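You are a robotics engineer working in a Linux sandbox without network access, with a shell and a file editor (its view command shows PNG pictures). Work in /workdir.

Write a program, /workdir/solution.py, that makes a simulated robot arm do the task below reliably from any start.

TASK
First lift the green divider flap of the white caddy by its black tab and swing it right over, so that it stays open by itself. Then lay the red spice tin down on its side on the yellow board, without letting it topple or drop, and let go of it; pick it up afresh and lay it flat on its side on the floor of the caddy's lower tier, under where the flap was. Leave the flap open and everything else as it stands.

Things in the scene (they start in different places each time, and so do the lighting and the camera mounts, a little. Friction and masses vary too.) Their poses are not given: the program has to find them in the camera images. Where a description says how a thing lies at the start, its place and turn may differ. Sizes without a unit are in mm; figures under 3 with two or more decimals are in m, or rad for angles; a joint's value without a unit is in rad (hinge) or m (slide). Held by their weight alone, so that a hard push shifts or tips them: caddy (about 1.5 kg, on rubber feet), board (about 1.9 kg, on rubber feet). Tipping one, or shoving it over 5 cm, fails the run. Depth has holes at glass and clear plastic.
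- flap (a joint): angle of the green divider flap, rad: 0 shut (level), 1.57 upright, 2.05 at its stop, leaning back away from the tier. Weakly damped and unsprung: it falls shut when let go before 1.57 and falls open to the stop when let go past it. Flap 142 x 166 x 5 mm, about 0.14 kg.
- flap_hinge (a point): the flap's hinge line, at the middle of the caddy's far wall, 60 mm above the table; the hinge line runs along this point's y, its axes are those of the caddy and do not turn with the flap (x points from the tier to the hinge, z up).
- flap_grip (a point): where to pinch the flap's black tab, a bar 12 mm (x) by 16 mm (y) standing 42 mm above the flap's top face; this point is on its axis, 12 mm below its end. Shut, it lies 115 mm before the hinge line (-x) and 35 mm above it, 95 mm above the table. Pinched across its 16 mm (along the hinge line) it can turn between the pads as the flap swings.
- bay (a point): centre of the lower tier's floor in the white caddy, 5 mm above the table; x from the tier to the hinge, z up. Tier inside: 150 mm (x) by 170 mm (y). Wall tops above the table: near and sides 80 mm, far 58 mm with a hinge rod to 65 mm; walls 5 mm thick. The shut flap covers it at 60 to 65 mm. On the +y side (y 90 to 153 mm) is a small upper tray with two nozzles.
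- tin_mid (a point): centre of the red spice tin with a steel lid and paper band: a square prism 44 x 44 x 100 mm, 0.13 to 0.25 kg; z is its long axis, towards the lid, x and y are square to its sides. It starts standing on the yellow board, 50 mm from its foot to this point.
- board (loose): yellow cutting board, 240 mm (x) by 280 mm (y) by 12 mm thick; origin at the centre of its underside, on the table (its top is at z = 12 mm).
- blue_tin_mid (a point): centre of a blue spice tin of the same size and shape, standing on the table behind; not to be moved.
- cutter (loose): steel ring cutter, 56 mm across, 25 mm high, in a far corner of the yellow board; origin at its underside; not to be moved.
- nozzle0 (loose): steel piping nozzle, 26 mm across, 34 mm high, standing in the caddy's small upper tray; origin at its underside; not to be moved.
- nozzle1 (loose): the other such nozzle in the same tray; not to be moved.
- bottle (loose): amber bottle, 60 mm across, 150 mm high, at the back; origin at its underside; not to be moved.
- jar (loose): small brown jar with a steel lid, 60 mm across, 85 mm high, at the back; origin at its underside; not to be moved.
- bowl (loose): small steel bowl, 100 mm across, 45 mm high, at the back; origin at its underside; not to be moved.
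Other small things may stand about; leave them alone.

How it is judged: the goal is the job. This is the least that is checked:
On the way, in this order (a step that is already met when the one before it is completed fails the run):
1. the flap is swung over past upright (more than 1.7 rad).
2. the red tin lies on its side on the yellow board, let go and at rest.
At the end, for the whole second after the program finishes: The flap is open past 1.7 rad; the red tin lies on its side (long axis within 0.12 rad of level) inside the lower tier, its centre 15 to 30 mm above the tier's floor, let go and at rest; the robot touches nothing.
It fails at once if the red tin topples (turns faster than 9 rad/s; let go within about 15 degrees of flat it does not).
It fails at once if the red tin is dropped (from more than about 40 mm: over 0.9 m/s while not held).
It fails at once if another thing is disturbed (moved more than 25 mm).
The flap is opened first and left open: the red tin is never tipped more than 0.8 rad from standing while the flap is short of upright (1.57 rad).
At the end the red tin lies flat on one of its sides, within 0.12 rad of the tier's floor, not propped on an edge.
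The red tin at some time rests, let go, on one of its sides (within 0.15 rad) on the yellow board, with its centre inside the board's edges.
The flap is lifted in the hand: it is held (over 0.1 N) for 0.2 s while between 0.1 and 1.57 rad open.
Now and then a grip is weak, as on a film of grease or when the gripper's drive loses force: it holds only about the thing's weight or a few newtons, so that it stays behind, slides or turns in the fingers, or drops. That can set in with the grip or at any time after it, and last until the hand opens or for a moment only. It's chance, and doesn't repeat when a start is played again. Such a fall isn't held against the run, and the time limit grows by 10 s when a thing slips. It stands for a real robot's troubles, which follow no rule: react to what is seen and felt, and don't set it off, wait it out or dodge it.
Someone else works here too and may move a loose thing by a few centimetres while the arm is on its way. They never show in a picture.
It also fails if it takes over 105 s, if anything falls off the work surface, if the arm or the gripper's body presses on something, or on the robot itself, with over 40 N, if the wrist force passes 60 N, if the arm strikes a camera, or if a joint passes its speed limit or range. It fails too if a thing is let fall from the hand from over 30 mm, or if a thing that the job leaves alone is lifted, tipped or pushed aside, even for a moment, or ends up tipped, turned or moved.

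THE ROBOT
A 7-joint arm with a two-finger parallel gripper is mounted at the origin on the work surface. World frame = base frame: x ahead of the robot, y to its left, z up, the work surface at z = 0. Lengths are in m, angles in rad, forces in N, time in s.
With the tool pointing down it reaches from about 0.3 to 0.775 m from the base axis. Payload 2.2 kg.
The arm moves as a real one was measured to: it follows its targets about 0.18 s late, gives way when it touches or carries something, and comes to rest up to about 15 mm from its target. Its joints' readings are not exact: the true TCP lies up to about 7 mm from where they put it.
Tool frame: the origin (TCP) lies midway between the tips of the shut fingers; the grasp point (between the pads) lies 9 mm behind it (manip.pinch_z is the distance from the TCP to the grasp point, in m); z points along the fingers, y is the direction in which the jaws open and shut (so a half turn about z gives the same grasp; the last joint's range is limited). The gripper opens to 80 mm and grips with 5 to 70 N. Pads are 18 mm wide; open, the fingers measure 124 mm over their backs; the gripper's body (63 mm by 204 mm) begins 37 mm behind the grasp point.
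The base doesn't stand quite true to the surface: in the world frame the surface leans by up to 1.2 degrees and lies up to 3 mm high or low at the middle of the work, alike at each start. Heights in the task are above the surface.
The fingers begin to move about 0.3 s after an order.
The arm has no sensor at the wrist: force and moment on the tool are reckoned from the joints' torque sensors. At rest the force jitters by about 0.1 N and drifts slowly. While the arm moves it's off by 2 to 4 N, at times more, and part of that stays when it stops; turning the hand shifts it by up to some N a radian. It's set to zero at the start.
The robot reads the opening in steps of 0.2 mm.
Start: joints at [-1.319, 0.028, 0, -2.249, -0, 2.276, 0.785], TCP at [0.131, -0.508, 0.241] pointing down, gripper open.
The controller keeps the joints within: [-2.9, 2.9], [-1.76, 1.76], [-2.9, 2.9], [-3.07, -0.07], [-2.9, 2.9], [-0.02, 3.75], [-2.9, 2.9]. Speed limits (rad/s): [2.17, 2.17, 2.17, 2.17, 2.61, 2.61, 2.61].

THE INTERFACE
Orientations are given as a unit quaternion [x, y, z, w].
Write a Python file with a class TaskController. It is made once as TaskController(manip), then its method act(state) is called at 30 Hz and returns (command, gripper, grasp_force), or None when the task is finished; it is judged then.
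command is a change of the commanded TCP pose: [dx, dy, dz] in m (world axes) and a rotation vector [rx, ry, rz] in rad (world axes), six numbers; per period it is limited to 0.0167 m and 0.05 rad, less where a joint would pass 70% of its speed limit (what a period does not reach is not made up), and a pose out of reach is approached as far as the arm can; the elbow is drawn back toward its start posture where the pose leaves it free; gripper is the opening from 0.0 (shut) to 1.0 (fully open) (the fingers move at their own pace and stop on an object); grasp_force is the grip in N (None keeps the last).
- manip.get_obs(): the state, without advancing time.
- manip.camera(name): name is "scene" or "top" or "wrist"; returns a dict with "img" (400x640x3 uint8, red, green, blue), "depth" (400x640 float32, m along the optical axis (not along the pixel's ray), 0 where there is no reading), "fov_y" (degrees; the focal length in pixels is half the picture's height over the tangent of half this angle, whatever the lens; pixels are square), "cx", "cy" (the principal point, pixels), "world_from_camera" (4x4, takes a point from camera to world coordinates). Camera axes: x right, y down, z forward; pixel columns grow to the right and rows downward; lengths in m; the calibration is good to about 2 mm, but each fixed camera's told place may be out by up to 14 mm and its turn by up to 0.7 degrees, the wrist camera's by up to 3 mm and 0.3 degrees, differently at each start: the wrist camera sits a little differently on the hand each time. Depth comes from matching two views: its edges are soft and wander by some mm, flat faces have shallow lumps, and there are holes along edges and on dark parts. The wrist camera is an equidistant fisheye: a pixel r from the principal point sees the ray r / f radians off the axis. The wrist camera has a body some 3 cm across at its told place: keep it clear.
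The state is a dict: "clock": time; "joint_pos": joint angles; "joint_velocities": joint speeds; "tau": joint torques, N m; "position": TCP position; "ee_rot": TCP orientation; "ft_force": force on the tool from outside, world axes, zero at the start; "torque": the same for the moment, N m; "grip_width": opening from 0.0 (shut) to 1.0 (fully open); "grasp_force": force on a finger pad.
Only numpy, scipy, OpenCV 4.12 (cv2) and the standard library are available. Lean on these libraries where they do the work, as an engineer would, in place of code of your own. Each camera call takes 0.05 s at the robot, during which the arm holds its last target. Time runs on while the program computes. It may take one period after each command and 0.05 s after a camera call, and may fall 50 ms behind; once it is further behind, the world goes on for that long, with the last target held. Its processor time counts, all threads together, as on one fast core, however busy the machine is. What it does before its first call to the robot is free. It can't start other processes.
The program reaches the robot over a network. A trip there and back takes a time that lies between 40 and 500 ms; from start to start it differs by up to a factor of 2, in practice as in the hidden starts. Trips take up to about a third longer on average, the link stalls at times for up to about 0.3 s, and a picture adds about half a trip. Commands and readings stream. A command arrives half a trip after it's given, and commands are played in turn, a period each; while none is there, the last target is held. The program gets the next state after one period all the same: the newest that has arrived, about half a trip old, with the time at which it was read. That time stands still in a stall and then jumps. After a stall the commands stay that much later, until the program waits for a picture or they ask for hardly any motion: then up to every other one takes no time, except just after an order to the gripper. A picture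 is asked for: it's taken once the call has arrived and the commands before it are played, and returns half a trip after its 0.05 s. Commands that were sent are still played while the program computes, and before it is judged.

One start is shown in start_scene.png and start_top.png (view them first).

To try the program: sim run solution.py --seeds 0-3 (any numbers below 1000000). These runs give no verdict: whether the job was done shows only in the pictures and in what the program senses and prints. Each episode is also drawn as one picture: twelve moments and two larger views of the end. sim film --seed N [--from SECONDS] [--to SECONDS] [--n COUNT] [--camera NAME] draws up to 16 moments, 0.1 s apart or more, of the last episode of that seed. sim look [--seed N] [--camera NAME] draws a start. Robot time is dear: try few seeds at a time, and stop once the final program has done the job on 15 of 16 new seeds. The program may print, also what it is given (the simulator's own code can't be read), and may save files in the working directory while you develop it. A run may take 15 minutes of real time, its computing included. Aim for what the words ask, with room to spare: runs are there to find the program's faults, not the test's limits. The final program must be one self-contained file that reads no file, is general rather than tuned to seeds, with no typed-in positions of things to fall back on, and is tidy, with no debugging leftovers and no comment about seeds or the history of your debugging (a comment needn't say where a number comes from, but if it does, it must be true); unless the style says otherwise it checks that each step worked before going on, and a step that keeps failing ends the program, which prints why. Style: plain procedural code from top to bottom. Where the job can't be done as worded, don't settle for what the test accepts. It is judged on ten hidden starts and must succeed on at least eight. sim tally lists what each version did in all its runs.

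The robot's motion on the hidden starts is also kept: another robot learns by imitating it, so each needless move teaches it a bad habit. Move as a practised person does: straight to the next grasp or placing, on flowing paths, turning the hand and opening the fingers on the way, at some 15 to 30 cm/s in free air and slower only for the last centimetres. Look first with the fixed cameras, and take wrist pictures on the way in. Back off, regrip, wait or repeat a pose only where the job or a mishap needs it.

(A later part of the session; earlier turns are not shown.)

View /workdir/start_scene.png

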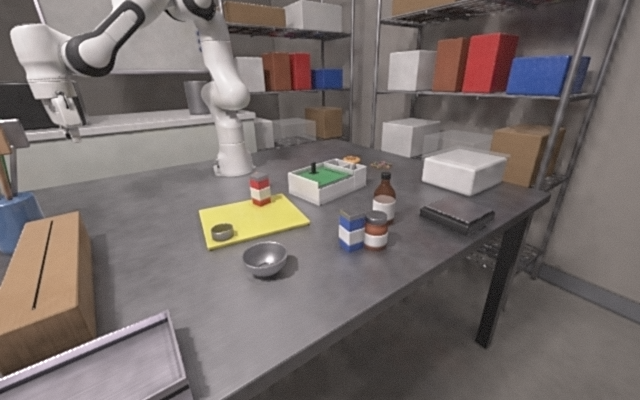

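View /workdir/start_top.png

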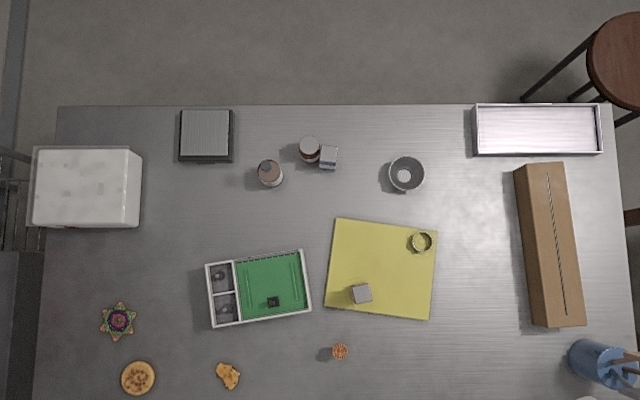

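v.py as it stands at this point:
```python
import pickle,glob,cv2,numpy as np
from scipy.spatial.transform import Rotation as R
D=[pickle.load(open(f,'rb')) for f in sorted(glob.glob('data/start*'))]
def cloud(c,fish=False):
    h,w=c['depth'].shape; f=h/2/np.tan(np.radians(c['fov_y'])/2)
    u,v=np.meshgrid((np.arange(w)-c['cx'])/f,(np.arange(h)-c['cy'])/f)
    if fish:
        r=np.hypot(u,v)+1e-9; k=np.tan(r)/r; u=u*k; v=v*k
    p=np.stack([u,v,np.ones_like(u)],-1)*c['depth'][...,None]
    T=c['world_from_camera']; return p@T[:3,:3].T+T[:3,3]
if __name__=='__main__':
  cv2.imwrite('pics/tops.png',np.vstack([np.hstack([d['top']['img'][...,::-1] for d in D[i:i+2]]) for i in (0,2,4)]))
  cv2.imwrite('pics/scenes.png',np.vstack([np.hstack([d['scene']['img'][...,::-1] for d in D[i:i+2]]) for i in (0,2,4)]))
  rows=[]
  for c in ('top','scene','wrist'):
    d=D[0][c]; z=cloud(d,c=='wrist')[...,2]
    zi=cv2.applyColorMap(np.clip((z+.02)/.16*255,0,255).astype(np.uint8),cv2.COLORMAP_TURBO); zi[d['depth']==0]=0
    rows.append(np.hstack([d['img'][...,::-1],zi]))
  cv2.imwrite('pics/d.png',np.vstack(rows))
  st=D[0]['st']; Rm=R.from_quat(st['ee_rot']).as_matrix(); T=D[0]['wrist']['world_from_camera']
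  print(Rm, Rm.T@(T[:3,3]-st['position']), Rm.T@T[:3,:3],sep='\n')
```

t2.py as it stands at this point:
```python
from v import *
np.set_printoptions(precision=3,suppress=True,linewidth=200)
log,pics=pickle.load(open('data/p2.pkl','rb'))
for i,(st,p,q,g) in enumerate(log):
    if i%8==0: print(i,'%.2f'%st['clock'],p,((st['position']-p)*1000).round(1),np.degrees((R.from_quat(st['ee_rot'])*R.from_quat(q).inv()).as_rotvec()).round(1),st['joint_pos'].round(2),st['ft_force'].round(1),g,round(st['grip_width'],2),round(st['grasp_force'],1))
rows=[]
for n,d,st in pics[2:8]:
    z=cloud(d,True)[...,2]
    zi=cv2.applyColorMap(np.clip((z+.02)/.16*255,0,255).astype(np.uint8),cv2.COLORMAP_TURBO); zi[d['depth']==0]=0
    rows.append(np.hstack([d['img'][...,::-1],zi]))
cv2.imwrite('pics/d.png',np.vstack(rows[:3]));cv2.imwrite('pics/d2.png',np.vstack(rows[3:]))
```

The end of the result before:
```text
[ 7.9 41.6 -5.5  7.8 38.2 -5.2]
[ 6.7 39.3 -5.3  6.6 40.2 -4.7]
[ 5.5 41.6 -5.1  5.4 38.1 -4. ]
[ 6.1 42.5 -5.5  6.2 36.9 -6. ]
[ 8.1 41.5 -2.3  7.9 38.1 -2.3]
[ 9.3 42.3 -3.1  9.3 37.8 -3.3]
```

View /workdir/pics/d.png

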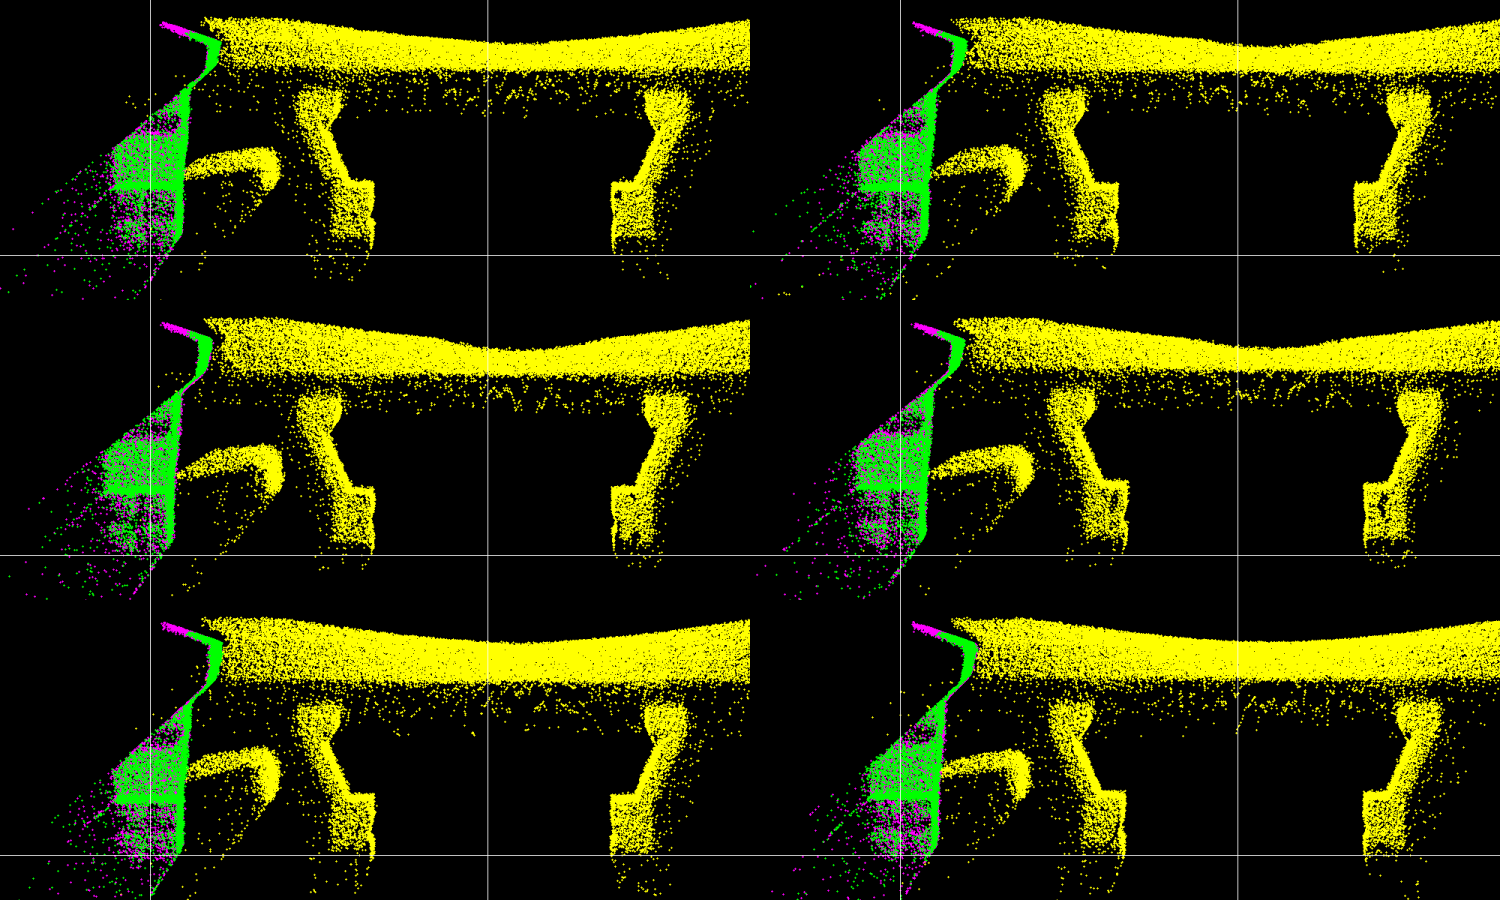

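```bash
cd /workdir; cat > solution.py <<'E'
"""Open the caddy's flap, lay the red tin on the board, then move it into the caddy.

The job is one script (do_job, at the end) made of generators that yield a command per period.
Poses are 4x4 matrices in the table frame: the world frame, re-levelled on the table at each
wrist picture, so that z is the height above the table. Lengths are in m, angles in rad.
"""
from collections import deque
from types import SimpleNamespace

import cv2
import numpy as np
from scipy.ndimage import convolve1d
from scipy.optimize import least_squares
from scipy.spatial.transform import Rotation, Slerp

cv2.setNumThreads(1)

# ---- The things (caddy frame: origin on the table under the middle of the bay) ----
TIN_HALF = np.array([0.022, 0.022, 0.050])
BOARD_TOP = 0.012
BAY_FLOOR = 0.005
WALL_TOP = 0.080
HINGE = np.array([0.0775, 0.0, 0.060])
TAB = np.array([-0.115, 0.0, 0.035])        # from the hinge to the pinch point, flap shut
FLAP_STOP = 2.05
WALLS = np.array([                          # centre lines of the tall walls: x0, y0, x1, y1
    [-0.0775, -0.0875, -0.0775, 0.1555], [0.0775, 0.0875, 0.0775, 0.1555],
    [-0.0775, -0.0875, 0.0775, -0.0875], [-0.0775, 0.0875, 0.0775, 0.0875],
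    [-0.0775, 0.1555, 0.0775, 0.1555]])
BAY_SPOT = np.array([-0.004, -0.012])       # off centre, away from the flap and the nozzles

# ---- The robot ----
RATE = 30
LINKS = [(0, 0.333, 0), (0, 0, -1), (0, 0.316, 1), (0.0825, 0, 1), (-0.0825, 0.384, -1),
         (0, 0, 1), (0.088, 0, 1)]          # modified DH: a, d, alpha in quarter turns
TOOL_LENGTH = 0.2192
HOME = np.array([-1.319, 0.028, 0, -2.249, 0, 2.276, 0.785])
ELBOW_PULL = 0.02 * np.array([0, 1, 1, 1, 1, 1, 0])     # the controller's pull to HOME per period
JOINT_SPEED = 0.55 * np.array([2.17, 2.17, 2.17, 2.17, 2.61, 2.61, 2.61])
EASY_LOW = np.array([-2.6, -1.5, -2.6, -2.8, -2.5, 1.0, -2.6])      # the joint range planned in
EASY_HIGH = np.array([2.6, 1.5, 2.6, -0.9, 2.5, 3.55, 2.6])
FULL_OPENING = 0.080
PINCH_Z = 0.0088
PALM = 0.046                                # from the fingertips back to the gripper's body
FINGER_FRONT, PAD_LEDGE = 0.0073, -0.0175   # tool x and z of these faces in wrist pictures
HAND_POINTS = np.array(
    [(x, y, 0) for x in (-0.009, 0.009) for y in (-0.055, -0.04, 0.04, 0.055)]
    + [(x, y, z) for x, z in ((-0.028, -PALM), (0.028, -PALM), (-0.033, -0.1), (0.033, -0.1))
       for y in np.linspace(-0.102, 0.102, 7)]
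    + [(x, y, z) for x, z in ((0.06, -0.075), (0.088, -0.08), (0.088, -0.11))
       for y in (-0.008, 0.03)])            # fingers, body, camera
ARM_BALLS = [(4, (0, 0, 0)), (4, (0, 0.06, 0)), (4, (0, 0.06, -0.1)), (4, (0, 0, -0.22)),
             (6, (0, 0, 0)), (6, (0, 0, 0.06))]         # link, centre
BALL_RADIUS = 0.06

# ---- How the job is done ----
FAST, NEAR, SLOW = 0.28, 0.16, 0.06         # m/s
TURN_SPEED = 1.1                            # rad/s
TAB_OPENING, TAB_FORCE = 0.046, 10.0
BAY_OPENING, TIN_FORCE = 0.066, 55.0
SHALLOW = 0.012                             # pad overlap that keeps the body above the caddy's walls
BUMP = 14.0                                 # N: a change of force that means a collision
TRIES = 4
CELL, MAP_CORNER, MAP_SHAPE = 0.005, np.array([0.05, -0.75]), (200, 300)


class GiveUp(Exception):
    """A step keeps failing."""


# ======================================== Geometry ========================================

def pose(position=(0, 0, 0), yaw=0.0, pitch=0.0):
    cy, sy, cp, sp = np.cos(yaw), np.sin(yaw), np.cos(pitch), np.sin(pitch)
    return np.array([[cy * cp, -sy, cy * sp, position[0]], [sy * cp, cy, sy * sp, position[1]],
                     [-sp, 0, cp, position[2]], [0, 0, 0, 1.0]])


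def rigid(rotation, position):
    out = np.eye(4)
    out[:3, :3], out[:3, 3] = rotation, position
    return out


def hand_pose(point, yaw, tilt):
    """Tool pose with the grasp point at `point`, the hand leaning by `tilt` toward heading `yaw`."""
    return pose(point, yaw, tilt) @ np.diag([1.0, -1, -1, 1]) @ pose((0, 0, PINCH_Z))


def raised(frame, height):
    return pose((0, 0, height)) @ frame


def backed_off(hand, distance):
    return hand @ pose((0, 0, -distance))


def apply(frame, points):
    return points @ np.swapaxes(frame[..., :3, :3], -1, -2) + frame[..., None, :3, 3]


def into(frame, points):
    return (points - frame[:3, 3]) @ frame[:3, :3]


def difference(a, b):
    """Shift and rotation vector that take pose b to pose a."""
    return np.r_[a[:3, 3] - b[:3, 3], Rotation.from_matrix(a[:3, :3] @ b[:3, :3].T).as_rotvec()]


def moved(frame, change):
    return rigid(Rotation.from_rotvec(change[3:]).as_matrix() @ frame[:3, :3],
                 frame[:3, 3] + change[:3])


def gap(a, b):
    """Distance and angle between two poses."""
    return np.linalg.norm(difference(a, b).reshape(2, 3), axis=1)


def between(a, b, steps):
    """Evenly spaced poses after a, up to and including b."""
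    share = np.linspace(0, 1, steps + 1)[1:, None]
    change = difference(b, a)
    out = np.tile(a, (steps, 1, 1))
    out[:, :3, 3] += share * change[:3]
    out[:, :3, :3] = Rotation.from_rotvec(share * change[3:]).as_matrix() @ a[:3, :3]
    return out


def heading(frame):
    """Heading of a frame's x axis, read from its y axis so that pitch does not matter."""
    return np.arctan2(-frame[0, 1], frame[1, 1])


def hand_heading(hand):
    return np.arctan2(hand[..., 0, 1], -hand[..., 1, 1])


def hand_tilt(hand):
    return np.arccos(np.clip(-hand[..., 2, 2], -1, 1))


def wrapped(angle):
    return (angle + np.pi) % (2 * np.pi) - np.pi


def lattice(xs, ys, zs):
    return np.stack(np.meshgrid(xs, ys, zs), -1).reshape(-1, 3)


TIN_POINTS = lattice(*(np.linspace(-half, half, n) for half, n in zip(TIN_HALF, (3, 3, 5))))


# ======================================= Kinematics =======================================

def link_frames(joints):
    """World frames of the seven links and the tool, for joints of shape (n, 7)."""
    frames = np.zeros((len(joints), 8, 4, 4))
    cos, sin = np.cos(joints), np.sin(joints)
    spin = np.tile(np.eye(4), (len(joints), 7, 1, 1))
    spin[..., 0, 0], spin[..., 0, 1], spin[..., 1, 0], spin[..., 1, 1] = cos, -sin, sin, cos
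    frame = np.eye(4)
    for i, (a, d, s) in enumerate(LINKS):
        c = 1 - abs(s)
        link = np.array([[1, 0, 0, a], [0, c, -s, -s * d], [0, s, c, c * d], [0, 0, 0, 1]])
        frames[:, i] = frame = frame @ link @ spin[:, i]
    frames[:, 7] = frame @ pose((0, 0, TOOL_LENGTH), -np.pi / 4)
    return frames


def predict_joints(joints, paths, periods):
    """Joints with which the controller follows world paths (n, k, 4, 4), `periods` to a step."""
    joints = np.tile(joints, (len(paths), 1))
    out = np.zeros(paths.shape[:2] + (7,))
    for k in range(paths.shape[1]):
        frames = link_frames(joints)
        tool, axes, goal = frames[:, 7], frames[:, :7, :3, 2], paths[:, k]
        jac_t = np.concatenate([np.cross(axes, tool[:, None, :3, 3] - frames[:, :7, :3, 3]), axes], 2)
        turn = 0.5 * np.cross(tool[:, :3, :3], goal[:, :3, :3], axis=1).sum(2)
        error = np.concatenate([goal[:, :3, 3] - tool[:, :3, 3], turn], 1)[..., None]
        pull = (periods * ELBOW_PULL * (HOME - joints))[..., None]
        jac = jac_t.swapaxes(1, 2)
        step = pull + jac_t @ np.linalg.solve(jac @ jac_t + 1e-4 * np.eye(6), error - jac @ pull)
        out[:, k] = joints = joints + np.clip(step[..., 0], -0.6, 0.6)
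    return out


# ====================================== Obstacle map ======================================

def cells(points):
    index = ((points[..., :2] - MAP_CORNER) / CELL).astype(int)
    return np.clip(index[..., 0], 0, MAP_SHAPE[0] - 1), np.clip(index[..., 1], 0, MAP_SHAPE[1] - 1)


def widened(heights, margin):
    size = 2 * round(margin / CELL) + 1
    return cv2.dilate(heights, cv2.getStructuringElement(cv2.MORPH_ELLIPSE, (size, size)))


def clearance(points, heights):
    """Least height of each set of points above a height map."""
    return (points[..., 2] - heights[cells(points)]).min(-1)


def update_map(world, view, near_tin):
    """Overwrite the map where a view shows something other than the tin."""
    keep = ~near_tin & (view.points[:, 2] < 0.35)
    seen = np.full(MAP_SHAPE, -1, np.float32)
    np.maximum.at(seen, cells(view.points[keep]), view.points[keep, 2].astype(np.float32))
    known = seen > -0.02
    world.heights[known] = seen[known]
    world.yellow[known] = 0
    world.yellow[cells(view.points[keep & view.yellow])] = 1


def obstacles(world, with_tin):
    """The height map with the caddy, its flap if open and, if asked for, the tin drawn in."""
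    parts = [apply(world.caddy, np.linspace((*wall[:2], WALL_TOP), (*wall[2:], WALL_TOP), 50))
             for wall in WALLS]
    if world.flap_open:
        flap = lattice(np.linspace(-0.15, 0, 20), np.linspace(-0.083, 0.083, 35), [0.0])
        parts.append(apply(world.caddy @ pose(HINGE, 0, FLAP_STOP), flap))
    if with_tin:
        parts.append(apply(world.tin, TIN_POINTS))
    points, heights = np.vstack(parts), world.heights.copy()
    np.maximum.at(heights, cells(points), points[:, 2].astype(np.float32))
    return heights


def room_on_board(world):
    """Map of the distance to the board's edge or to the nearest thing on it."""
    _, labels, stats, _ = cv2.connectedComponentsWithStats(
        cv2.morphologyEx(world.yellow, cv2.MORPH_OPEN, np.ones((3, 3))))
    board = (labels == 1 + stats[1:, cv2.CC_STAT_AREA].argmax()).astype(np.uint8)
    cv2.fillConvexPoly(board, cv2.convexHull(cv2.findNonZero(board)), 1)
    board[world.heights > BOARD_TOP + 0.010] = 0
    return cv2.distanceTransform(board, cv2.DIST_L2, 5) * CELL


# ========================================= Seeing =========================================

def take_picture(robot, name):
    """A camera's picture as world points with colour labels; smeared depth edges are left out."""
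    shot = robot.manip.camera(name)
    robot.state = robot.manip.get_obs()
    fisheye = name == "wrist"
    stride = 2 if fisheye else 1
    rows, columns = shot["depth"].shape
    focal = rows / 2 / np.tan(np.radians(shot["fov_y"]) / 2)
    u, v = np.meshgrid((np.arange(0, columns, stride) - shot["cx"]) / focal,
                       (np.arange(0, rows, stride) - shot["cy"]) / focal)
    if fisheye:
        radius = np.hypot(u, v) + 1e-9
        u, v = u * np.tan(radius) / radius, v * np.tan(radius) / radius
    depth, box = shot["depth"], np.ones((3, 3))
    jump = cv2.dilate(depth, box) - cv2.erode(np.where(depth > 0, depth, np.float32(9)), box)
    valid = ((depth > 0) & (jump < 0.05 * depth))[::stride, ::stride]
    local = np.stack([u, v, np.ones_like(u)], -1)[valid] * depth[::stride, ::stride][valid, None]
    hue, sat, val = cv2.cvtColor(shot["img"], cv2.COLOR_RGB2HSV)[::stride, ::stride][valid].T
    camera = shot["world_from_camera"]
    if fisheye:
        camera = camera @ robot.mount_error
    return SimpleNamespace(
        points=apply(camera, local), camera=camera, dark=val < 55,
        green=(hue > 45) & (hue < 88) & (sat > 55) & (val > 20),
        yellow=(hue > 16) & (hue < 40) & (sat > 60),
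        red=((hue < 12) | (hue > 172)) & (sat > 105) & (val > 30))


def keep_points(view, keep):
    for key in ("points", "dark", "green", "yellow", "red"):
        setattr(view, key, getattr(view, key)[keep])


def table_plane(view, centre, radius):
    """Slopes along x and y, and height at `centre`, of the table around that place."""
    offset = view.points[::5, :2] - centre
    height = view.points[::5, 2] - BOARD_TOP * view.yellow[::5]
    use = (np.abs(height) < 0.04) & (np.linalg.norm(offset, axis=1) < radius)
    if use.sum() < 200:
        return np.zeros(3)
    terms, height = np.c_[offset[use], np.ones(use.sum())], height[use]
    plane = np.array([0, 0, np.median(height)])
    for band in (0.015, 0.008, 0.005, 0.003, 0.002, 0.002):
        on = np.abs(terms @ plane - height) < band
        plane = np.linalg.lstsq(terms[on], height[on], rcond=None)[0]
    return plane


def look_fixed(robot, name):
    view = take_picture(robot, name)
    middle = np.array([0.55, 0.0])
    keep_points(view, (np.abs(view.points - (*middle, 0)) < (0.48, 0.74, 0.4)).all(1))
    plane = table_plane(view, middle, 0.45)
    view.points[:, 2] -= (view.points[:, :2] - middle) @ plane[:2] + plane[2]
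    return view


def calibrate_wrist(robot):
    """Find how the wrist camera sits on the hand from where it sees the open fingers."""
    view, hand = take_picture(robot, "wrist"), measured_in_world(robot)
    points = into(hand, view.points)
    x, y, z = points[(np.abs(points - (0, 0, -0.012)) < (0.015, 0.06, 0.012)).all(1)].T
    front = (x > 0) & (z > -0.015)
    sides = [front & (y > 0), front & (y < 0)]
    ledge = (x < 0.002) & (z < -0.012) & (np.abs(y) > 0.042)
    error = np.zeros(3)
    if min(sides[0].sum(), sides[1].sum(), ledge.sum()) > 15:
        error[:] = (np.percentile(x[front], 70) - FINGER_FRONT,
                    (np.percentile(y[sides[0]], 5) + np.percentile(y[sides[1]], 95)) / 2,
                    np.median(z[ledge]) - PAD_LEDGE)
    robot.tool_from_camera = np.linalg.inv(hand) @ view.camera
    robot.mount_error = pose(-np.clip(error, -0.003, 0.003) @ robot.tool_from_camera[:3, :3])
    robot.tool_from_camera = robot.tool_from_camera @ robot.mount_error


def look_wrist(robot):
    """Take a wrist picture, drop the hand from it and re-level the table frame on it."""
    view = take_picture(robot, "wrist")
    hand = view.camera @ np.linalg.inv(robot.tool_from_camera)
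    x, y, z = into(hand, view.points).T
    finger = (np.abs(y) > opening(robot) / 2 - 0.003) & (np.abs(y) < 0.08) & (z < 0.012)
    body = (np.abs(y) < 0.13) & (z < 0.004 - PALM)
    keep_points(view, ~((finger | body) & (np.abs(x) < 0.035)) & (z < 0.6))
    view.points = into(robot.table, view.points)
    centre = into(robot.table, hand[:3, 3])[:2]
    slope_x, slope_y, height = table_plane(view, centre, 0.35)
    level = (moved(pose((*centre, height)), np.array([0, 0, 0, slope_y, -slope_x, 0]))
             @ pose((*-centre, 0)))
    robot.table = robot.table @ level
    view.points = into(level, view.points)
    view.hand, view.camera = np.linalg.inv(robot.table) @ np.array([hand, view.camera])
    return view


def blobs(points):
    """Index arrays of the groups of points that hang together seen from above, largest first."""
    grid = np.zeros(MAP_SHAPE, np.uint8)
    grid[cells(points)] = 1
    labels = cv2.connectedComponents(cv2.dilate(grid, np.ones((2, 2))))[1][cells(points)]
    return sorted((np.flatnonzero(labels == k) for k in np.unique(labels)), key=len, reverse=True)


def thinned(points, count):
    return points[::max(1, len(points) // count)]


def rectangle(points):
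    centre, _, angle = cv2.minAreaRect(points[:, :2].astype(np.float32))
    return np.array(centre), np.radians(angle)


def survey(robot):
    """Rough places of the caddy and the tin, and a first obstacle map, from the top camera."""
    view = look_fixed(robot, "top")
    points, height = view.points, view.points[:, 2]
    flap = points[view.green & (np.abs(height - 0.065) < 0.012)]
    board = points[view.yellow & (np.abs(height - BOARD_TOP) < 0.008)]
    if len(flap) < 300 or len(board) < 1000:
        raise GiveUp("the top camera does not show the shut flap and the board")
    centre, yaw = rectangle(flap[blobs(flap)[0]])
    offset = points[:, :2] - centre
    tab = (np.linalg.norm(offset, axis=1) < 0.058) & ~view.green & (view.dark | (height > 0.08))
    if not tab.any():
        raise GiveUp("the top camera does not show the flap's tab")
    to_hinge = -np.median(offset[tab], axis=0)
    yaw = max(yaw + np.arange(4) * np.pi / 2, key=lambda a: to_hinge @ (np.cos(a), np.sin(a)))
    caddy = pose((*centre, 0), yaw)

    outline = cv2.convexHull(board[blobs(board)[0], :2].astype(np.float32))
    lid = points[np.abs(height - BOARD_TOP - 2 * TIN_HALF[2]) < 0.008]
    lid = lid[(np.abs(lid[:, :2] - outline.mean(0)) < 0.25).all(1)]
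    lids = [lid[k] for k in blobs(lid) if len(k) > 60]
    lids = [k for k in lids if cv2.pointPolygonTest(outline, tuple(k[:, :2].mean(0)), True) > -0.01]
    if not lids:
        raise GiveUp("the top camera shows no tin standing on the board")
    centre, yaw = rectangle(lids[0])
    world = SimpleNamespace(
        caddy=caddy, tin=pose((*centre, BOARD_TOP + TIN_HALF[2]), yaw), flap_open=False,
        tin_has_rested=False, heights=np.zeros(MAP_SHAPE, np.float32),
        yellow=np.zeros(MAP_SHAPE, np.uint8))
    update_map(world, view, (np.linalg.norm(points[:, :2] - centre, axis=1) < 0.05) & ~view.yellow)
    return world


def wall_distance(xy):
    """Distance of points in the caddy frame from the nearest tall wall's centre line."""
    xy = xy[..., None, :2]
    return np.linalg.norm(xy - np.clip(xy, WALLS[:, :2], WALLS[:, 2:]), axis=-1).min(-1)


def find_caddy(view, guess):
    """Fit the caddy's walls to the wall tops in a wrist picture; None if they do not match."""
    points = into(guess, view.points[~view.green & (np.abs(view.points[:, 2] - WALL_TOP) < 0.0035)])
    points = thinned(points[(np.abs(points[:, :2] - (0, 0.034)) < (0.14, 0.18)).all(1)], 300)
    if len(points) < 60:
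        return None
    shifts = lattice(*[np.linspace(-0.048, 0.048, 13)] * 2, [0.0])
    misfit = np.minimum(wall_distance(thinned(points, 50) - shifts[:, None]), 0.012).mean(1)
    fit = np.array([*shifts[(misfit + 0.01 * np.linalg.norm(shifts, axis=1)).argmin(), :2], 0])

    def residuals(f):
        return np.r_[wall_distance(into(pose((*f[:2], 0), f[2]), points)), 0.05 * f[:2]]

    for scale in (0.006, 0.002):
        fit = least_squares(residuals, fit, loss="cauchy", f_scale=scale, x_scale=(1, 1, 10),
                            ftol=1e-3, max_nfev=12).x
    return guess @ pose((*fit[:2], 0), fit[2]) if np.mean(residuals(fit) < 0.004) > 0.55 else None


def find_tab(view, caddy):
    """The tab's pinch point, from its end face; None if the shut flap's tab is not there."""
    points = into(caddy, view.points) - HINGE - TAB
    end = points[(np.abs(points - (0, 0, 0.012)) < (0.02, 0.02, 0.004)).all(1)]
    if len(end) < 20:
        return None
    return HINGE + TAB + (*np.percentile(end[:, :2], (5, 95), axis=0).mean(0), 0)


def flap_angle(view, caddy):
    """How far the flap is open; None if it is out of sight."""
    x, y, z = (into(caddy, view.points[view.green]) - HINGE).T
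    on = (np.abs(y) < 0.09) & (np.hypot(x, z) > 0.03) & (np.hypot(x, z) < 0.16) & (z > -0.01)
    return np.median(np.arctan2(z[on], -x[on])) if on.sum() > 80 else None


def tin_distance(tin, points):
    """Signed distance of points from the surface of a tin."""
    over = np.abs(into(tin, points)) - TIN_HALF
    return np.linalg.norm(np.maximum(over, 0), axis=1) + np.minimum(over.max(1), 0)


def tin_misfit(tin, points):
    return np.minimum(np.abs(tin_distance(tin, points)), 0.008).mean()


def tin_around(rotation, points, camera):
    """A tin of given rotation, centred on the points or, if part is hidden, at their near side."""
    low, high = np.percentile(points @ rotation, (0.5, 99.5), axis=0)
    middle = (low + high) / 2
    anchored = np.where(camera[:3, 3] @ rotation > middle, high - TIN_HALF, low + TIN_HALF)
    return rigid(rotation, rotation @ np.where(high - low > 2 * TIN_HALF - 0.009, middle, anchored))


def refine_tin(tin, points, freedoms):
    """Least-squares fit of a tin to points, changing only the given parts of its pose."""
    def changed(values):
        change = np.zeros(6)
        change[freedoms] = values
        return moved(tin, change * (1, 1, 1, 20, 20, 20))

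    fit = least_squares(lambda f: np.r_[tin_distance(changed(f), points), 0.3 * f],
                        np.zeros(len(freedoms)), loss="soft_l1", f_scale=0.001, x_scale=0.003,
                        ftol=1e-3, max_nfev=12)
    return changed(fit.x)


def fit_tin(points, camera):
    """Pose of a free tin: standing, lying flat or, failing those, propped up at any angle."""
    points = thinned(points, 300)
    tall = np.percentile(points[:, 2], 98) > 0.08
    turns = [pose(yaw=a, pitch=0 if tall else np.pi / 2)[:3, :3]
             for a in np.linspace(0, np.pi / 2 if tall else np.pi, 15, endpoint=False)]
    tin = min((tin_around(r, points, camera) for r in turns), key=lambda t: tin_misfit(t, points))
    tin = refine_tin(tin, points, [0, 1, 2, 5])
    if tin_misfit(tin, points) < 0.0012:
        return tin_around(tin[:3, :3], points, camera) if not tall else tin
    axis = np.linalg.svd(points - points.mean(0), full_matrices=False)[2][0]
    along = pose(yaw=np.arctan2(axis[1], axis[0]), pitch=np.arccos(axis[2]))
    turns = [(along @ pose(pitch=p) @ pose(yaw=a))[:3, :3]
             for p in (-0.3, 0, 0.3) for a in np.linspace(0, np.pi / 2, 6, endpoint=False)]
    loose = min((tin_around(r, points, camera) for r in turns), key=lambda t: tin_misfit(t, points))
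    fits = [refine_tin(start, points, list(range(6))) for start in (tin, loose)]
    return min(fits, key=lambda t: tin_misfit(t, points))


def find_tin(view, world, radius, tolerance=0.002):
    """The red, tin-shaped thing nearest to where the tin is expected; None if there is none."""
    expected, height = world.tin[:2, 3], view.points[:, 2]
    use = ((np.linalg.norm(view.points[:, :2] - expected, axis=1) < radius) & ~view.green
           & (height > BOARD_TOP + 0.008) & (height < 0.16))
    points, red = view.points[use], view.red[use]
    local = into(world.caddy, points)
    at_caddy = (np.abs(local[:, :2] - (0.003, 0.034)) < (0.094, 0.134)).all(1) & (local[:, 2] < 0.094)
    in_bay = (np.abs(local[:, :2]) < (0.069, 0.079)).all(1)
    points, red = points[in_bay | ~at_caddy], red[in_bay | ~at_caddy]
    groups = [points[k] for k in blobs(points) if red[k].sum() > 15 and len(k) > 80]
    for group in sorted(groups, key=lambda g: np.linalg.norm(g[:, :2].mean(0) - expected))[:3]:
        tin = fit_tin(group, view.camera)
        if tin_misfit(tin, group) < tolerance and np.ptp(into(tin, group)[:, 2]) > 0.05:
            return tin
    return None


def find_held_tin(view, held):
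    """The tin's pose in the tool frame, given that it was `held`; None if it is gone."""
    points = into(view.hand, view.points[view.points[:, 2] > into_height(view.hand, held)])
    points = points[(np.abs(points[:, 1]) < 0.018) & (np.linalg.norm(points, axis=1) < 0.095)]
    if len(points) < 100:
        return None
    points = thinned(points, 300)
    pivot = pose((0, 0, -PINCH_Z))
    angles = np.linspace(-1.6, 1.6, 33)
    swung = [pivot @ pose(pitch=a) @ np.linalg.inv(pivot) @ held for a in angles]
    misfit = np.array([tin_misfit(tin, points) for tin in swung]) + 0.001 * np.abs(angles)
    return refine_tin(swung[misfit.argmin()], points, [0, 2, 4])


def into_height(hand, held):
    """Height below which points cannot be told from what the held tin hovers over."""
    return max(BOARD_TOP + 0.008, hand[2, 3] - 0.09) if is_slanted(held) else hand[2, 3] - 0.05


def is_slanted(held):
    return abs(held[2, 2]) > 0.3


def lies_flat(tin, surface):
    return (abs(tin[2, 2]) < 0.08 and np.abs(tin[2, :2]).max() > np.cos(0.1)
            and abs(tin[2, 3] - TIN_HALF[0] - surface) < 0.006)


def lies_in_bay(world):
    inside = np.abs(into(world.caddy, world.tin[:3, 3])[:2]) < 0.07
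    return inside.all() and lies_flat(world.tin, BAY_FLOOR)


def note_tin(world, view, tin):
    """Record where a wrist picture shows the tin, and what it shows around it."""
    world.tin = tin
    world.tin_has_rested |= lies_flat(tin, BOARD_TOP) and not lies_in_bay(world)
    update_map(world, view, (tin_distance(tin, view.points) < 0.012) & ~view.yellow)


# ========================================= Moving =========================================

def measured_in_world(robot):
    return rigid(Rotation.from_quat(robot.state["ee_rot"]).as_matrix(), robot.state["position"])


def measured(robot):
    return np.linalg.inv(robot.table) @ measured_in_world(robot)


def wanted(robot):
    return np.linalg.inv(robot.table) @ robot.target


def opening(robot):
    return robot.state["grip_width"] * FULL_OPENING


def tick(robot, trim=True):
    """Send one command. In slow, free motion, `trim` works off the arm's standing error."""
    robot.recent.append(robot.target)
    robot.forces.append(robot.state["ft_force"])
    recent, actual = np.array(robot.recent), measured_in_world(robot)
    slow = np.abs(recent - robot.target)[:, :3, 3].max() < 0.06 and gap(recent[0], robot.target)[1] < 0.1
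    if trim and slow and robot.state["clock"] != robot.last_clock:
        # The arm runs late, so it is compared with the nearest recent target.
        nearest = recent[np.linalg.norm(recent[:, :3, 3] - actual[:3, 3], axis=1).argmin()]
        robot.offset += 0.05 * np.clip(difference(nearest, actual), -0.03, 0.03)
    robot.last_clock = robot.state["clock"]
    command = difference(moved(robot.target, robot.offset), robot.sent)
    command /= max(1, np.linalg.norm(command[:3]) / 0.016, np.linalg.norm(command[3:]) / 0.048)
    robot.sent = moved(robot.sent, command)
    yield command, robot.opening / FULL_OPENING, robot.force


def bumped(robot):
    return np.linalg.norm(np.mean(list(robot.forces)[-2:], 0) - np.median(robot.forces, 0)) > BUMP


def halt(robot):
    """Make the pose the arm was last seen in its target."""
    robot.target = measured_in_world(robot)


def glide(robot, stops, alarm=None, trim=True):
    """Flow through (pose, speed) stops, rounding the corners. False if `alarm` cuts it short."""
    path, times = [wanted(robot)], []
    for goal, speed in stops:
        distance, angle = gap(goal, path[-1])
        duration = max(distance / speed, angle / TURN_SPEED, 1e-3)
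        steps = int(np.ceil(duration * RATE / 3))
        path += list(between(path[-1], goal, steps))
        times += [duration / steps] * steps
    path = robot.table @ np.array(path)
    joints = predict_joints(robot.state["joint_pos"], path[None, [0, 0, *range(len(path))]], 3)[0, 2:]
    times = np.maximum(times, (np.abs(np.diff(joints, axis=0)) / JOINT_SPEED).max(1))
    clock = np.r_[0, np.cumsum(times)]
    window = np.hanning(13) / np.hanning(13).sum()
    at = np.clip(np.arange(-4, clock[-1] * RATE + 6) / RATE, 0, clock[-1])
    quats = Slerp(clock, Rotation.from_matrix(path[:, :3, :3]))(at).as_quat()
    quats[1:] *= np.cumprod(np.sign((quats[1:] * quats[:-1]).sum(1)))[:, None]
    places = np.transpose([np.interp(at, clock, path[:, i, 3]) for i in range(3)])
    smooth = convolve1d(np.c_[places, quats], window, axis=0, mode="nearest")
    for place, rotation in zip(smooth[:, :3], Rotation.from_quat(smooth[:, 3:]).as_matrix()):
        if alarm and alarm():
            halt(robot)
            return False
        robot.target = rigid(rotation, place)
        yield from tick(robot, trim)
    return True


def arrive(robot, tolerance):
    """Let the arm catch up with its target. False if it bumps into something or stays far off."""
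    for _ in range(int(1.5 * RATE)):
        if bumped(robot):
            halt(robot)
            return False
        distance, angle = gap(robot.target, measured_in_world(robot))
        if distance < tolerance and angle < 0.025:
            return True
        yield from tick(robot)
    return distance < 3 * tolerance


def travel(robot, world, goal, first=(), held=None):
    """Go to `goal` by way of the stops in `first`, arching over what is in between."""
    path = between(first[-1][0] if first else wanted(robot), goal, 20)
    points = HAND_POINTS if held is None else np.vstack([HAND_POINTS, apply(held, TIN_POINTS)])
    heights = widened(obstacles(world, with_tin=held is None), 0.02)
    lift = np.r_[0, np.maximum(0, 0.025 - clearance(apply(path, points), heights))]
    lift[-1] = 0
    for _ in range(200):
        lift[1:-1] = np.maximum(lift[1:-1], (lift[:-2] + lift[2:]) / 2)
    stops = [*first, *((raised(hand, up), FAST) for hand, up in zip(path, lift[1:]))]
    return (yield from glide(robot, stops, None if held is None else lambda: opening(robot) < 0.036))


def grip(robot, width, force):
    """Shut the fingers. True if they hold something of that width."""
    robot.opening, robot.force = 0.0, force
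    widths = deque(maxlen=3)
    for _ in range(2 * RATE):
        yield from tick(robot, trim=False)
        widths.append(opening(robot))
        if opening(robot) < width / 2:
            break
        if robot.state["grasp_force"] > 0.7 * force and np.ptp(widths) < 0.0005:
            break
    return abs(opening(robot) - width) < 0.004 and robot.state["grasp_force"] > 0.5 * force


def let_go(robot, width):
    """Open the fingers to `width` and wait until they have come away."""
    free = min(opening(robot) + 0.006, width - 0.002)
    robot.opening = width
    for _ in range(2 * RATE):
        if opening(robot) > free:
            return
        yield from tick(robot, trim=False)
    raise GiveUp("the fingers do not open")


def touch_down(robot, goal):
    """Lower the held tin until it rests with the hand at `goal`. False if it slips or snags."""
    resting_force = np.median(robot.forces, 0)[2]
    drop = wanted(robot)[2, 3] - goal[2, 3]
    stops = [(raised(goal, 0.75 * drop), NEAR), (raised(goal, 0.018), NEAR),
             (raised(goal, -0.0015), 0.045)]
    finished = yield from glide(robot, stops, lambda: opening(robot) < 0.036 or bumped(robot))
    for period in range(2 * RATE if finished else 0):
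        pressing = np.mean(list(robot.forces)[-3:], 0)[2] - resting_force > 7
        if pressing or measured(robot)[2, 3] < goal[2, 3] + 0.0005:
            break
        if period > 12:
            robot.target = raised(robot.target, -0.0002)
        yield from tick(robot, trim=False)
    return opening(robot) > 0.036 and measured(robot)[2, 3] < goal[2, 3] + 0.008


# ======================================== Planning ========================================

def effort(robot, heights, routes):
    """Cost of each route (a list of hand poses): joint travel, strain and nearness to things.

    Routes that leave the arm's range or run into something cost infinitely much.
    """
    start = wanted(robot)
    paths = np.array([np.concatenate([between(a, b, 4 if i else 12) for i, (a, b) in
                                      enumerate(zip([start, *route], route))]) for route in routes])
    joints = predict_joints(robot.state["joint_pos"], robot.table @ paths, 4)
    travelled = np.linalg.norm(np.diff(joints, axis=1), axis=2).sum(1)
    beyond = np.maximum(EASY_LOW - joints, joints - EASY_HIGH)[:, 5:].max((1, 2))
    paths, joints = paths[:, 11:], joints[:, 11:]
    frames = np.linalg.inv(robot.table) @ link_frames(joints.reshape(-1, 7))
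    missed = np.abs(frames[:, 7, :3, 3].reshape(len(paths), -1, 3) - paths[..., :3, 3]).max((1, 2))
    balls = np.concatenate([apply(frames[:, link], np.array([at])) for link, at in ARM_BALLS], 1)
    arm_room = clearance(balls.reshape(len(paths), -1, 3), widened(heights, BALL_RADIUS)) - BALL_RADIUS
    hand = apply(paths, HAND_POINTS).reshape(len(paths), -1, 3)
    room = np.minimum(arm_room, clearance(hand, widened(heights, 0.025)))
    cost = travelled + 6 * np.maximum(0, beyond + 0.2) + 3 * np.clip(1 - room / 0.02, 0, 2)
    possible = ((beyond < 0.12) & (missed < 0.02) & (arm_room > -0.01)
                & (clearance(hand, widened(heights, 0.01)) > 0.002))
    return np.where(possible, cost, np.inf)


def plan_swing(robot, world, tab):
    """Hand poses that swing the flap as far over as the arm reaches well, and one to leave by.

    The hand leans with the flap so that the flap's edge stays clear of the gripper's body.
    """
    def hand_at(angle, tilt):
        point = apply(pose(HINGE, 0, angle), (tab - HINGE)[None])[0]
        return world.caddy @ hand_pose(point, 0, tilt)

    def way_out(angle, tilt):
        return backed_off(hand_at(angle, tilt), 0.065) @ pose(pitch=0.6 * tilt)

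    ends = [(1.95, 0.5), (1.9, 0.42), (1.85, 0.33), (1.8, 0.24), (1.76, 0.15), (1.73, 0.07), (1.72, 0)]
    cost = effort(robot, world.heights, [[hand_at(*end), way_out(*end)] for end in ends])
    cost += 8 * (ends[0][0] - np.array(ends)[:, 0])
    if not np.isfinite(cost.min()):
        raise GiveUp("the flap cannot be swung over within the arm's reach")
    angle, tilt = ends[cost.argmin()]
    return [hand_at(angle * s, tilt * s ** 2) for s in np.linspace(0, 1, 25)], way_out(angle, tilt)


def plan_grasp(robot, world):
    """The best grasp of the tin: the hand's pose, the pose to look from, and the tin's frame.

    A lying tin is taken square-on at its middle, with the pad tips only. A standing one is taken
    near its top on a slant, so that the hand ends on the opposite slant when the tin is laid down.
    In the tin's frame, x leaves the side that faces the hand, which will be uppermost.
    """
    tin = world.tin if world.tin[2, 2] >= 0 else world.tin @ pose(pitch=np.pi)
    if tin[2, 2] > 0.6:
        point, slants, standoff = (0.004, 0, 0.026), (0.65, 0.785, 0.92), 0.085
    else:
        point, slants, standoff = (TIN_HALF[0] - SHALLOW + PINCH_Z, 0, 0), (np.pi / 2,), 0.06
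    options = []
    for side in range(4):
        frame = tin @ pose(yaw=side * np.pi / 2)
        for slant in slants:
            for flip in (0, np.pi):
                hand = frame @ hand_pose(point, 0, slant) @ pose(yaw=flip)
                if hand_tilt(hand) < 1.0:
                    options.append((hand, backed_off(hand, standoff), frame, abs(slant - 0.785)))
    cost = effort(robot, obstacles(world, with_tin=False), [[o[1], o[0]] for o in options])
    cost += [0.5 * abs(wrapped(hand_heading(o[0]) - heading(world.caddy))) + 2 * o[3] for o in options]
    if not np.isfinite(cost.min()):
        raise GiveUp("there is no room to grasp the tin")
    return options[cost.argmin()][:3]


def lying(place, surface, yaw):
    """A tin frame lying at `place` with x up."""
    return pose((*place, surface + TIN_HALF[0]), yaw, -np.pi / 2)


def hover_over_board(goal):
    """The hand pose above `goal` at which the tin would clear the board even if it swung down."""
    return raised(goal, max(0.03, BOARD_TOP + 0.092 - goal[2, 3]))


def plan_laying(robot, world, held):
    """Where and at what heading to lay the tin on the board, with room to pick it up again."""
    room, heights = room_on_board(world), obstacles(world, with_tin=False)
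    wide, here = widened(heights, 0.025), wanted(robot)
    places = MAP_CORNER + (np.argwhere(room[::3, ::3] > 0.035) * 3 + 0.5) * CELL
    shifts = np.c_[places, np.zeros(len(places))][:, None]
    detour = (np.linalg.norm(places - here[:2, 3], axis=1)
              + 0.5 * np.linalg.norm(places - world.caddy[:2, 3], axis=1))
    options = []
    for yaw in heading(world.caddy) + np.linspace(0, 2 * np.pi, 16, endpoint=False):
        tin = lying((0, 0), BOARD_TOP, yaw)
        hand = tin @ np.linalg.inv(held)
        if abs(wrapped(hand_heading(hand) - hand_heading(here))) > 1.8:
            continue
        again = hand_pose((0, 0, BOARD_TOP + 0.04), hand_heading(hand), 0)
        margin = room[cells(apply(tin, TIN_POINTS) + shifts)].min(1)
        headroom = clearance(np.vstack([apply(h, HAND_POINTS) for h in (hand, again)]) + shifts, wide)
        cost = (5 * detour + 50 * np.maximum(0, 0.045 - margin) + 3 * np.clip(1 - headroom / 0.02, 0, 2)
                + 0.8 * abs(wrapped(hand_heading(hand) - heading(world.caddy))))
        roomy = [k for k in np.argsort(cost) if margin[k] > 0.012]
        for k in roomy[:24:4]:
            shift = pose(shifts[k, 0])
            options.append((shift @ tin, [hover_over_board(shift @ hand), shift @ hand], cost[k]))
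    if options:
        cost = effort(robot, heights, [o[1] for o in options]) + [o[2] for o in options]
    if not options or not np.isfinite(cost.min()):
        raise GiveUp("there is no room to lay the tin on the board")
    return options[cost.argmin()][0]


def hand_in_bay(world, held, yaw):
    """The upright hand pose that rests the tin on the bay's floor, and what is left to fall."""
    hand = hand_pose((0, 0, 0), yaw, 0)
    points = apply(hand @ held, TIN_POINTS)
    rest = BAY_FLOOR - points[:, 2].min()
    lowest = WALL_TOP + 0.002 - PALM + PINCH_Z
    shift = (*(BAY_SPOT - points[:, :2].mean(0)), max(rest, lowest))
    return world.caddy @ pose(shift) @ hand, shift[2] - rest


# ======================================== The steps ========================================

def open_flap(robot, world):
    """Pinch the tab, swing the flap past upright, let go and see that it stays open."""
    leave = []
    for _ in range(TRIES):
        robot.opening = TAB_OPENING
        above = world.caddy @ hand_pose(HINGE + TAB + (0, 0, 0.075), 0, 0)
        yield from travel(robot, world, above, leave)
        view = look_wrist(robot)
        caddy = find_caddy(view, world.caddy)
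        if caddy is not None:
            world.caddy = caddy
        tab, leave = find_tab(view, world.caddy), []
        if caddy is None or tab is None:
            print("the shut flap's tab is not in sight")
            continue
        arc, way_out = plan_swing(robot, world, tab)
        stops = [(raised(arc[0], 0.04), NEAR), (raised(arc[0], 0.015), NEAR), (arc[0], SLOW)]
        if not ((yield from glide(robot, stops, lambda: bumped(robot)))
                and (yield from arrive(robot, 0.002)) and (yield from grip(robot, 0.016, TAB_FORCE))):
            print("no hold on the flap's tab")
            yield from let_go(robot, TAB_OPENING)
            leave = [(raised(wanted(robot), 0.04), NEAR)]
            continue
        swung = yield from glide(robot, [(hand, 0.13) for hand in arc[1:]],
                                 lambda: opening(robot) < 0.008 or bumped(robot), trim=False)
        yield from let_go(robot, TAB_OPENING)
        if not swung:
            print("the flap slipped or jammed")
        yield from glide(robot, [(way_out if swung else raised(way_out, 0.015), NEAR)])
        angle = flap_angle(look_wrist(robot), world.caddy)
        if angle is not None and angle > 1.7:
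            world.flap_open = True
            return
        print("the flap did not stay open")
    raise GiveUp("the flap could not be opened")


def search_for_tin(robot, world):
    """After a mishap: look from above where the tin was last, then with the fixed cameras."""
    robot.opening = FULL_OPENING
    for _ in range(2):
        here = wanted(robot)
        above = hand_pose((*world.tin[:2, 3], 0.2), hand_heading(here), 0)
        yield from travel(robot, world, above, [(raised(here, max(0, 0.14 - here[2, 3])), NEAR)])
        view = look_wrist(robot)
        tin = find_tin(view, world, 0.3)
        if tin is not None:
            note_tin(world, view, tin)
            return
        for name in ("top", "scene"):
            tin = find_tin(look_fixed(robot, name), world, 0.45, tolerance=0.004)
            if tin is not None:
                world.tin = tin
                break
    raise GiveUp("the tin is nowhere to be seen")


def pick_tin(robot, world, leave):
    """Grasp the tin, looking on the way in. Returns its pose in the tool frame, or None."""
    robot.opening = FULL_OPENING
    hand, lookout, tin = plan_grasp(robot, world)
    for _ in range(TRIES):
        yield from travel(robot, world, lookout, leave)
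        view, leave = look_wrist(robot), []
        tin = find_tin(view, world, 0.15)
        if tin is None:
            print("the tin is not where it was expected")
            return None
        note_tin(world, view, tin)
        hand, lookout, tin = plan_grasp(robot, world)
        if (gap(lookout, wanted(robot)) < (0.035, 0.35)).all():
            break
    standoff = gap(hand, lookout)[0]
    stops = [(backed_off(hand, 0.65 * standoff), NEAR), (backed_off(hand, 0.015), NEAR), (hand, SLOW)]
    if ((yield from glide(robot, stops, lambda: bumped(robot))) and (yield from arrive(robot, 0.0015))
            and (yield from grip(robot, 2 * TIN_HALF[0], TIN_FORCE))):
        # The pads centre the tin and square it to themselves.
        planned = np.linalg.inv(hand) @ tin
        change = difference(np.linalg.inv(measured(robot)) @ tin, planned)
        return moved(planned, change * (1, 0, 1, 0, 1, 0))
    print("no firm hold on the tin")
    yield from let_go(robot, BAY_OPENING)
    yield from glide(robot, [(backed_off(wanted(robot), 0.04), NEAR)])
    return None


def lay_on_board(robot, world, held):
    """Turn the tin onto its side, rest it on the board and let go. False if it is lost.

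    If it has turned too far in the fingers for that, it is stood on the board for a new grasp.
    """
    spot = plan_laying(robot, world, held)
    steepest = max(0.8, hand_tilt(spot @ np.linalg.inv(held)) + 0.15)
    leave = [(raised(wanted(robot), 0.02), NEAR)]
    for _ in range(TRIES):
        hover = hover_over_board(spot @ np.linalg.inv(held))
        carried = yield from travel(robot, world, hover, leave, held)
        world.tin, leave = measured(robot) @ held, []
        seen = find_held_tin(look_wrist(robot), held) if carried else None
        if seen is None:
            break
        turned, held = gap(seen, held)[1], seen
        if hand_tilt(spot @ np.linalg.inv(held)) > steepest and spot[2, 0] > 0.5:
            spot = pose((*spot[:2, 3], BOARD_TOP + TIN_HALF[2]), heading(spot))
        elif turned < 0.12 and (yield from touch_down(robot, spot @ np.linalg.inv(held))):
            yield from let_go(robot, FULL_OPENING)
            world.tin = spot
            return True
        print("the tin has shifted in the fingers")
    else:
        raise GiveUp("the tin could not be set down on the board")
    print("the tin slipped out on the way to the board")
    return False


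def lay_in_bay(robot, world, held):
    """Carry the tin over the caddy, rest it on the bay's floor and let go. False if it is lost."""
    yaw = 0 if abs(wrapped(hand_heading(wanted(robot)) - heading(world.caddy))) < 2 else np.pi
    leave = [(raised(wanted(robot), 0.03), NEAR)]
    for _ in range(TRIES):
        hover = raised(hand_in_bay(world, held, yaw)[0], WALL_TOP + 0.025)
        carried = yield from travel(robot, world, hover, leave, held)
        world.tin, leave = measured(robot) @ held, []
        if not carried:
            break
        view = look_wrist(robot)
        held, caddy = find_held_tin(view, held), find_caddy(view, world.caddy)
        if held is None:
            break
        if caddy is not None:
            world.caddy = caddy
        goal, fall = hand_in_bay(world, held, yaw)
        if abs(held[2, 2]) > 0.15 or fall > 0.008:
            print("the tin sits badly in the fingers; it goes back to the board for a new grasp")
            return (yield from lay_on_board(robot, world, held))
        if (yield from touch_down(robot, goal)):
            yield from let_go(robot, BAY_OPENING)
            world.tin = goal @ held
            yield from glide(robot, [(raised(goal, 0.11), 0.2)])
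            view = look_wrist(robot)
            tin = find_tin(view, world, 0.15)
            if tin is not None:
                note_tin(world, view, tin)
            return tin is not None
        print("the tin did not reach the bay's floor")
    else:
        raise GiveUp("the tin could not be lowered into the bay")
    print("the tin slipped out on the way to the bay")
    return False


def do_job(robot):
    world = survey(robot)
    calibrate_wrist(robot)
    yield from open_flap(robot, world)
    leave = []
    for _ in range(2 + TRIES):
        held = yield from pick_tin(robot, world, leave)
        if held is None:
            placed = False
        elif world.tin_has_rested and not is_slanted(held):
            placed = yield from lay_in_bay(robot, world, held)
        else:
            placed = yield from lay_on_board(robot, world, held)
        if not placed:
            yield from search_for_tin(robot, world)
        if world.tin_has_rested and lies_in_bay(world):
            print("done: the flap is open and the tin lies in the lower tier")
            return
        leave = [(backed_off(wanted(robot), 0.03), NEAR)] if placed else []
    raise GiveUp("the tin could not be brought into the caddy")


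class TaskController:
    def __init__(self, manip):
        self.manip = manip
        self.robot = self.script = None

    def act(self, state):
        if self.robot is None:
            start = rigid(Rotation.from_quat(state["ee_rot"]).as_matrix(), state["position"])
            self.robot = SimpleNamespace(
                manip=self.manip, table=np.eye(4), mount_error=np.eye(4), tool_from_camera=None,
                target=start, sent=start, offset=np.zeros(6), opening=FULL_OPENING, force=TAB_FORCE,
                recent=deque(maxlen=18), forces=deque([state["ft_force"]], maxlen=24), last_clock=None)
            self.script = do_job(self.robot)
        self.robot.state = state
        try:
            return next(self.script, None)
        except GiveUp as reason:
            print("stopped:", reason)
            return None
E
cat > dbg_tail.py <<'E'

# ---- development logging ----
import pickle, time, os, inspect, traceback, builtins
np.set_printoptions(precision=4,suppress=True,linewidth=200)
_L=SimpleNamespace(log=[],pics=[],ctl=None,calls=[])
def _now(): return _L.ctl.robot.state['clock']
def print(*a): builtins.print('%.2f'%_now(),*a)
def _fmt(o):
    if isinstance(o,np.ndarray) and o.shape==(4,4): return 'p%s z%s y%s'%((o[:3,3]*1000).round(1),o[:3,2].round(3),o[:3,1].round(2))
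    if isinstance(o,tuple): return ' | '.join(map(_fmt,o))
    if isinstance(o,list): return _fmt(o[-1])
    return str(o)[:80]
def _wrap(n):
    f=globals()[n]
    if inspect.isgeneratorfunction(f):
        def g(*a,**k):
            t=_now(); r=yield from f(*a,**k); rb=_L.ctl.robot; e=difference(measured_in_world(rb),rb.target)
            print(n,r,'dt %.2f'%(_now()-t),'err',(e[:3]*1000).round(1),np.degrees(e[3:]).round(1),'off',(rb.offset[:3]*1000).round(1),'F',rb.state['ft_force'].round(1),'w %.1f %.1f'%(opening(rb)*1000,rb.state['grasp_force']),'q',rb.state['joint_pos'].round(1)); return r
    else:
        def g(*a,**k):
            t=time.process_time(); r=f(*a,**k); print(' ',n,'%dms'%((time.process_time()-t)*1000),_fmt(r[0] if n=='plan_grasp' else r) if n not in('look_wrist','survey') else ''); return r
    globals()[n]=g
for _n in 'survey look_wrist find_caddy find_tab flap_angle find_tin find_held_tin plan_swing plan_grasp plan_laying travel arrive grip let_go touch_down'.split(): _wrap(_n)
_T=TaskController
class _M:
    def __init__(s,m): s.m=m; s.get_obs=m.get_obs
    def camera(s,n):
        c=s.m.camera(n); _L.pics.append((n,c,s.m.get_obs(),_L.ctl.robot.table.copy())); return c
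class TaskController(_T):
    def __init__(s,m): super().__init__(_M(m)); _L.ctl=s
    def act(s,st):
        try: o=super().act(st)
        except Exception: builtins.print(traceback.format_exc()); o=None
        _L.log.append((st,s.robot.target,s.robot.offset.copy(),s.robot.opening))
        if o is None:
            n='/workdir/data/r%d_%d.pkl'%(time.time()%100000,os.getpid()); print(n,'mount',s.robot.tool_from_camera[:3,3]); pickle.dump((_L.log,_L.pics),open(n,'wb'))
        return o
E
cat > off.py <<'E'
import pickle,glob,time,numpy as np,cv2
from types import SimpleNamespace as NS
import solution as S
np.set_printoptions(precision=4,suppress=True,linewidth=200)
def mk(d):
    st=d['st']; T=S.rigid(S.Rotation.from_quat(st['ee_rot']).as_matrix(),st['position'])
    return NS(manip=NS(camera=lambda n:d[n],get_obs=lambda:st),state=st,table=np.eye(4),mount_error=np.eye(4),target=T)
def goto(rb,T):
    p=S.between(S.wanted(rb),T,30); q=S.predict_joints(rb.state['joint_pos'],np.concatenate([p,p[[-1]*5]])[None],3)[0,-1]
    rb.state=dict(rb.state,joint_pos=q); rb.target=T; return q.round(2)
def plan(rb,w,v=True):
    out=[]
    goto(rb,w.caddy@S.hand_pose(S.HINGE+S.TAB+(0,0,.075),0,0))
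    t=time.time(); arc,o=S.plan_swing(rb,w,S.HINGE+S.TAB); out.append(('swing',S.hand_tilt(arc[-1]).round(2),goto(rb,arc[-1]),time.time()-t)); goto(rb,o); w.flap_open=True
    t=time.time(); h,l,f=S.plan_grasp(rb,w); t=time.time()-t; goto(rb,l); out.append(('grasp',np.round([S.hand_heading(h),S.hand_tilt(h)*np.sign(-h[2,0])],2),goto(rb,h),t))
    held=np.linalg.inv(h)@f; t=time.time(); sp=S.plan_laying(rb,w,held); t=time.time()-t; g=sp@np.linalg.inv(held); goto(rb,S.hover_over_board(g))
    out.append(('lay',sp[:2,3],np.round([S.hand_heading(g),S.hand_tilt(g)*np.sign(-g[2,0])],2),goto(rb,g),t))
    w.tin=sp; h,l,f=S.plan_grasp(rb,w); out.append(('regrasp',S.hand_heading(h).round(2),goto(rb,h)))
    if v:
        for o in out: print('   ',*o)
    return out
if __name__=='__main__':
  ims=[]
  for f in sorted(glob.glob('data/start*')):
    d=pickle.load(open(f,'rb')); rb=mk(d); t=time.time(); w=S.survey(rb); t1=time.time(); S.calibrate_wrist(rb)
    print(f,w.caddy[:2,3],S.heading(w.caddy).round(2),w.tin[:2,3],S.heading(w.tin).round(2),'%.3f %.3f'%(t1-t,time.time()-t1),(rb.tool_from_camera[:3,3]-[0.06975732,0.01084009,-0.09198478])*1000)
    plan(rb,w)
    im=cv2.applyColorMap(np.clip(S.obstacles(w,True)/.2*255,0,255).astype(np.uint8),cv2.COLORMAP_TURBO); im[S.room_on_board(w)>.01,2]=200; ims.append(cv2.resize(im[::-1,::-1],None,fx=2,fy=2,interpolation=0))
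  cv2.imwrite('pics/d.png',np.vstack([np.hstack(ims[i:i+2]) for i in(0,2,4)]))
E
OMP_NUM_THREADS=1 python3 off.py
```

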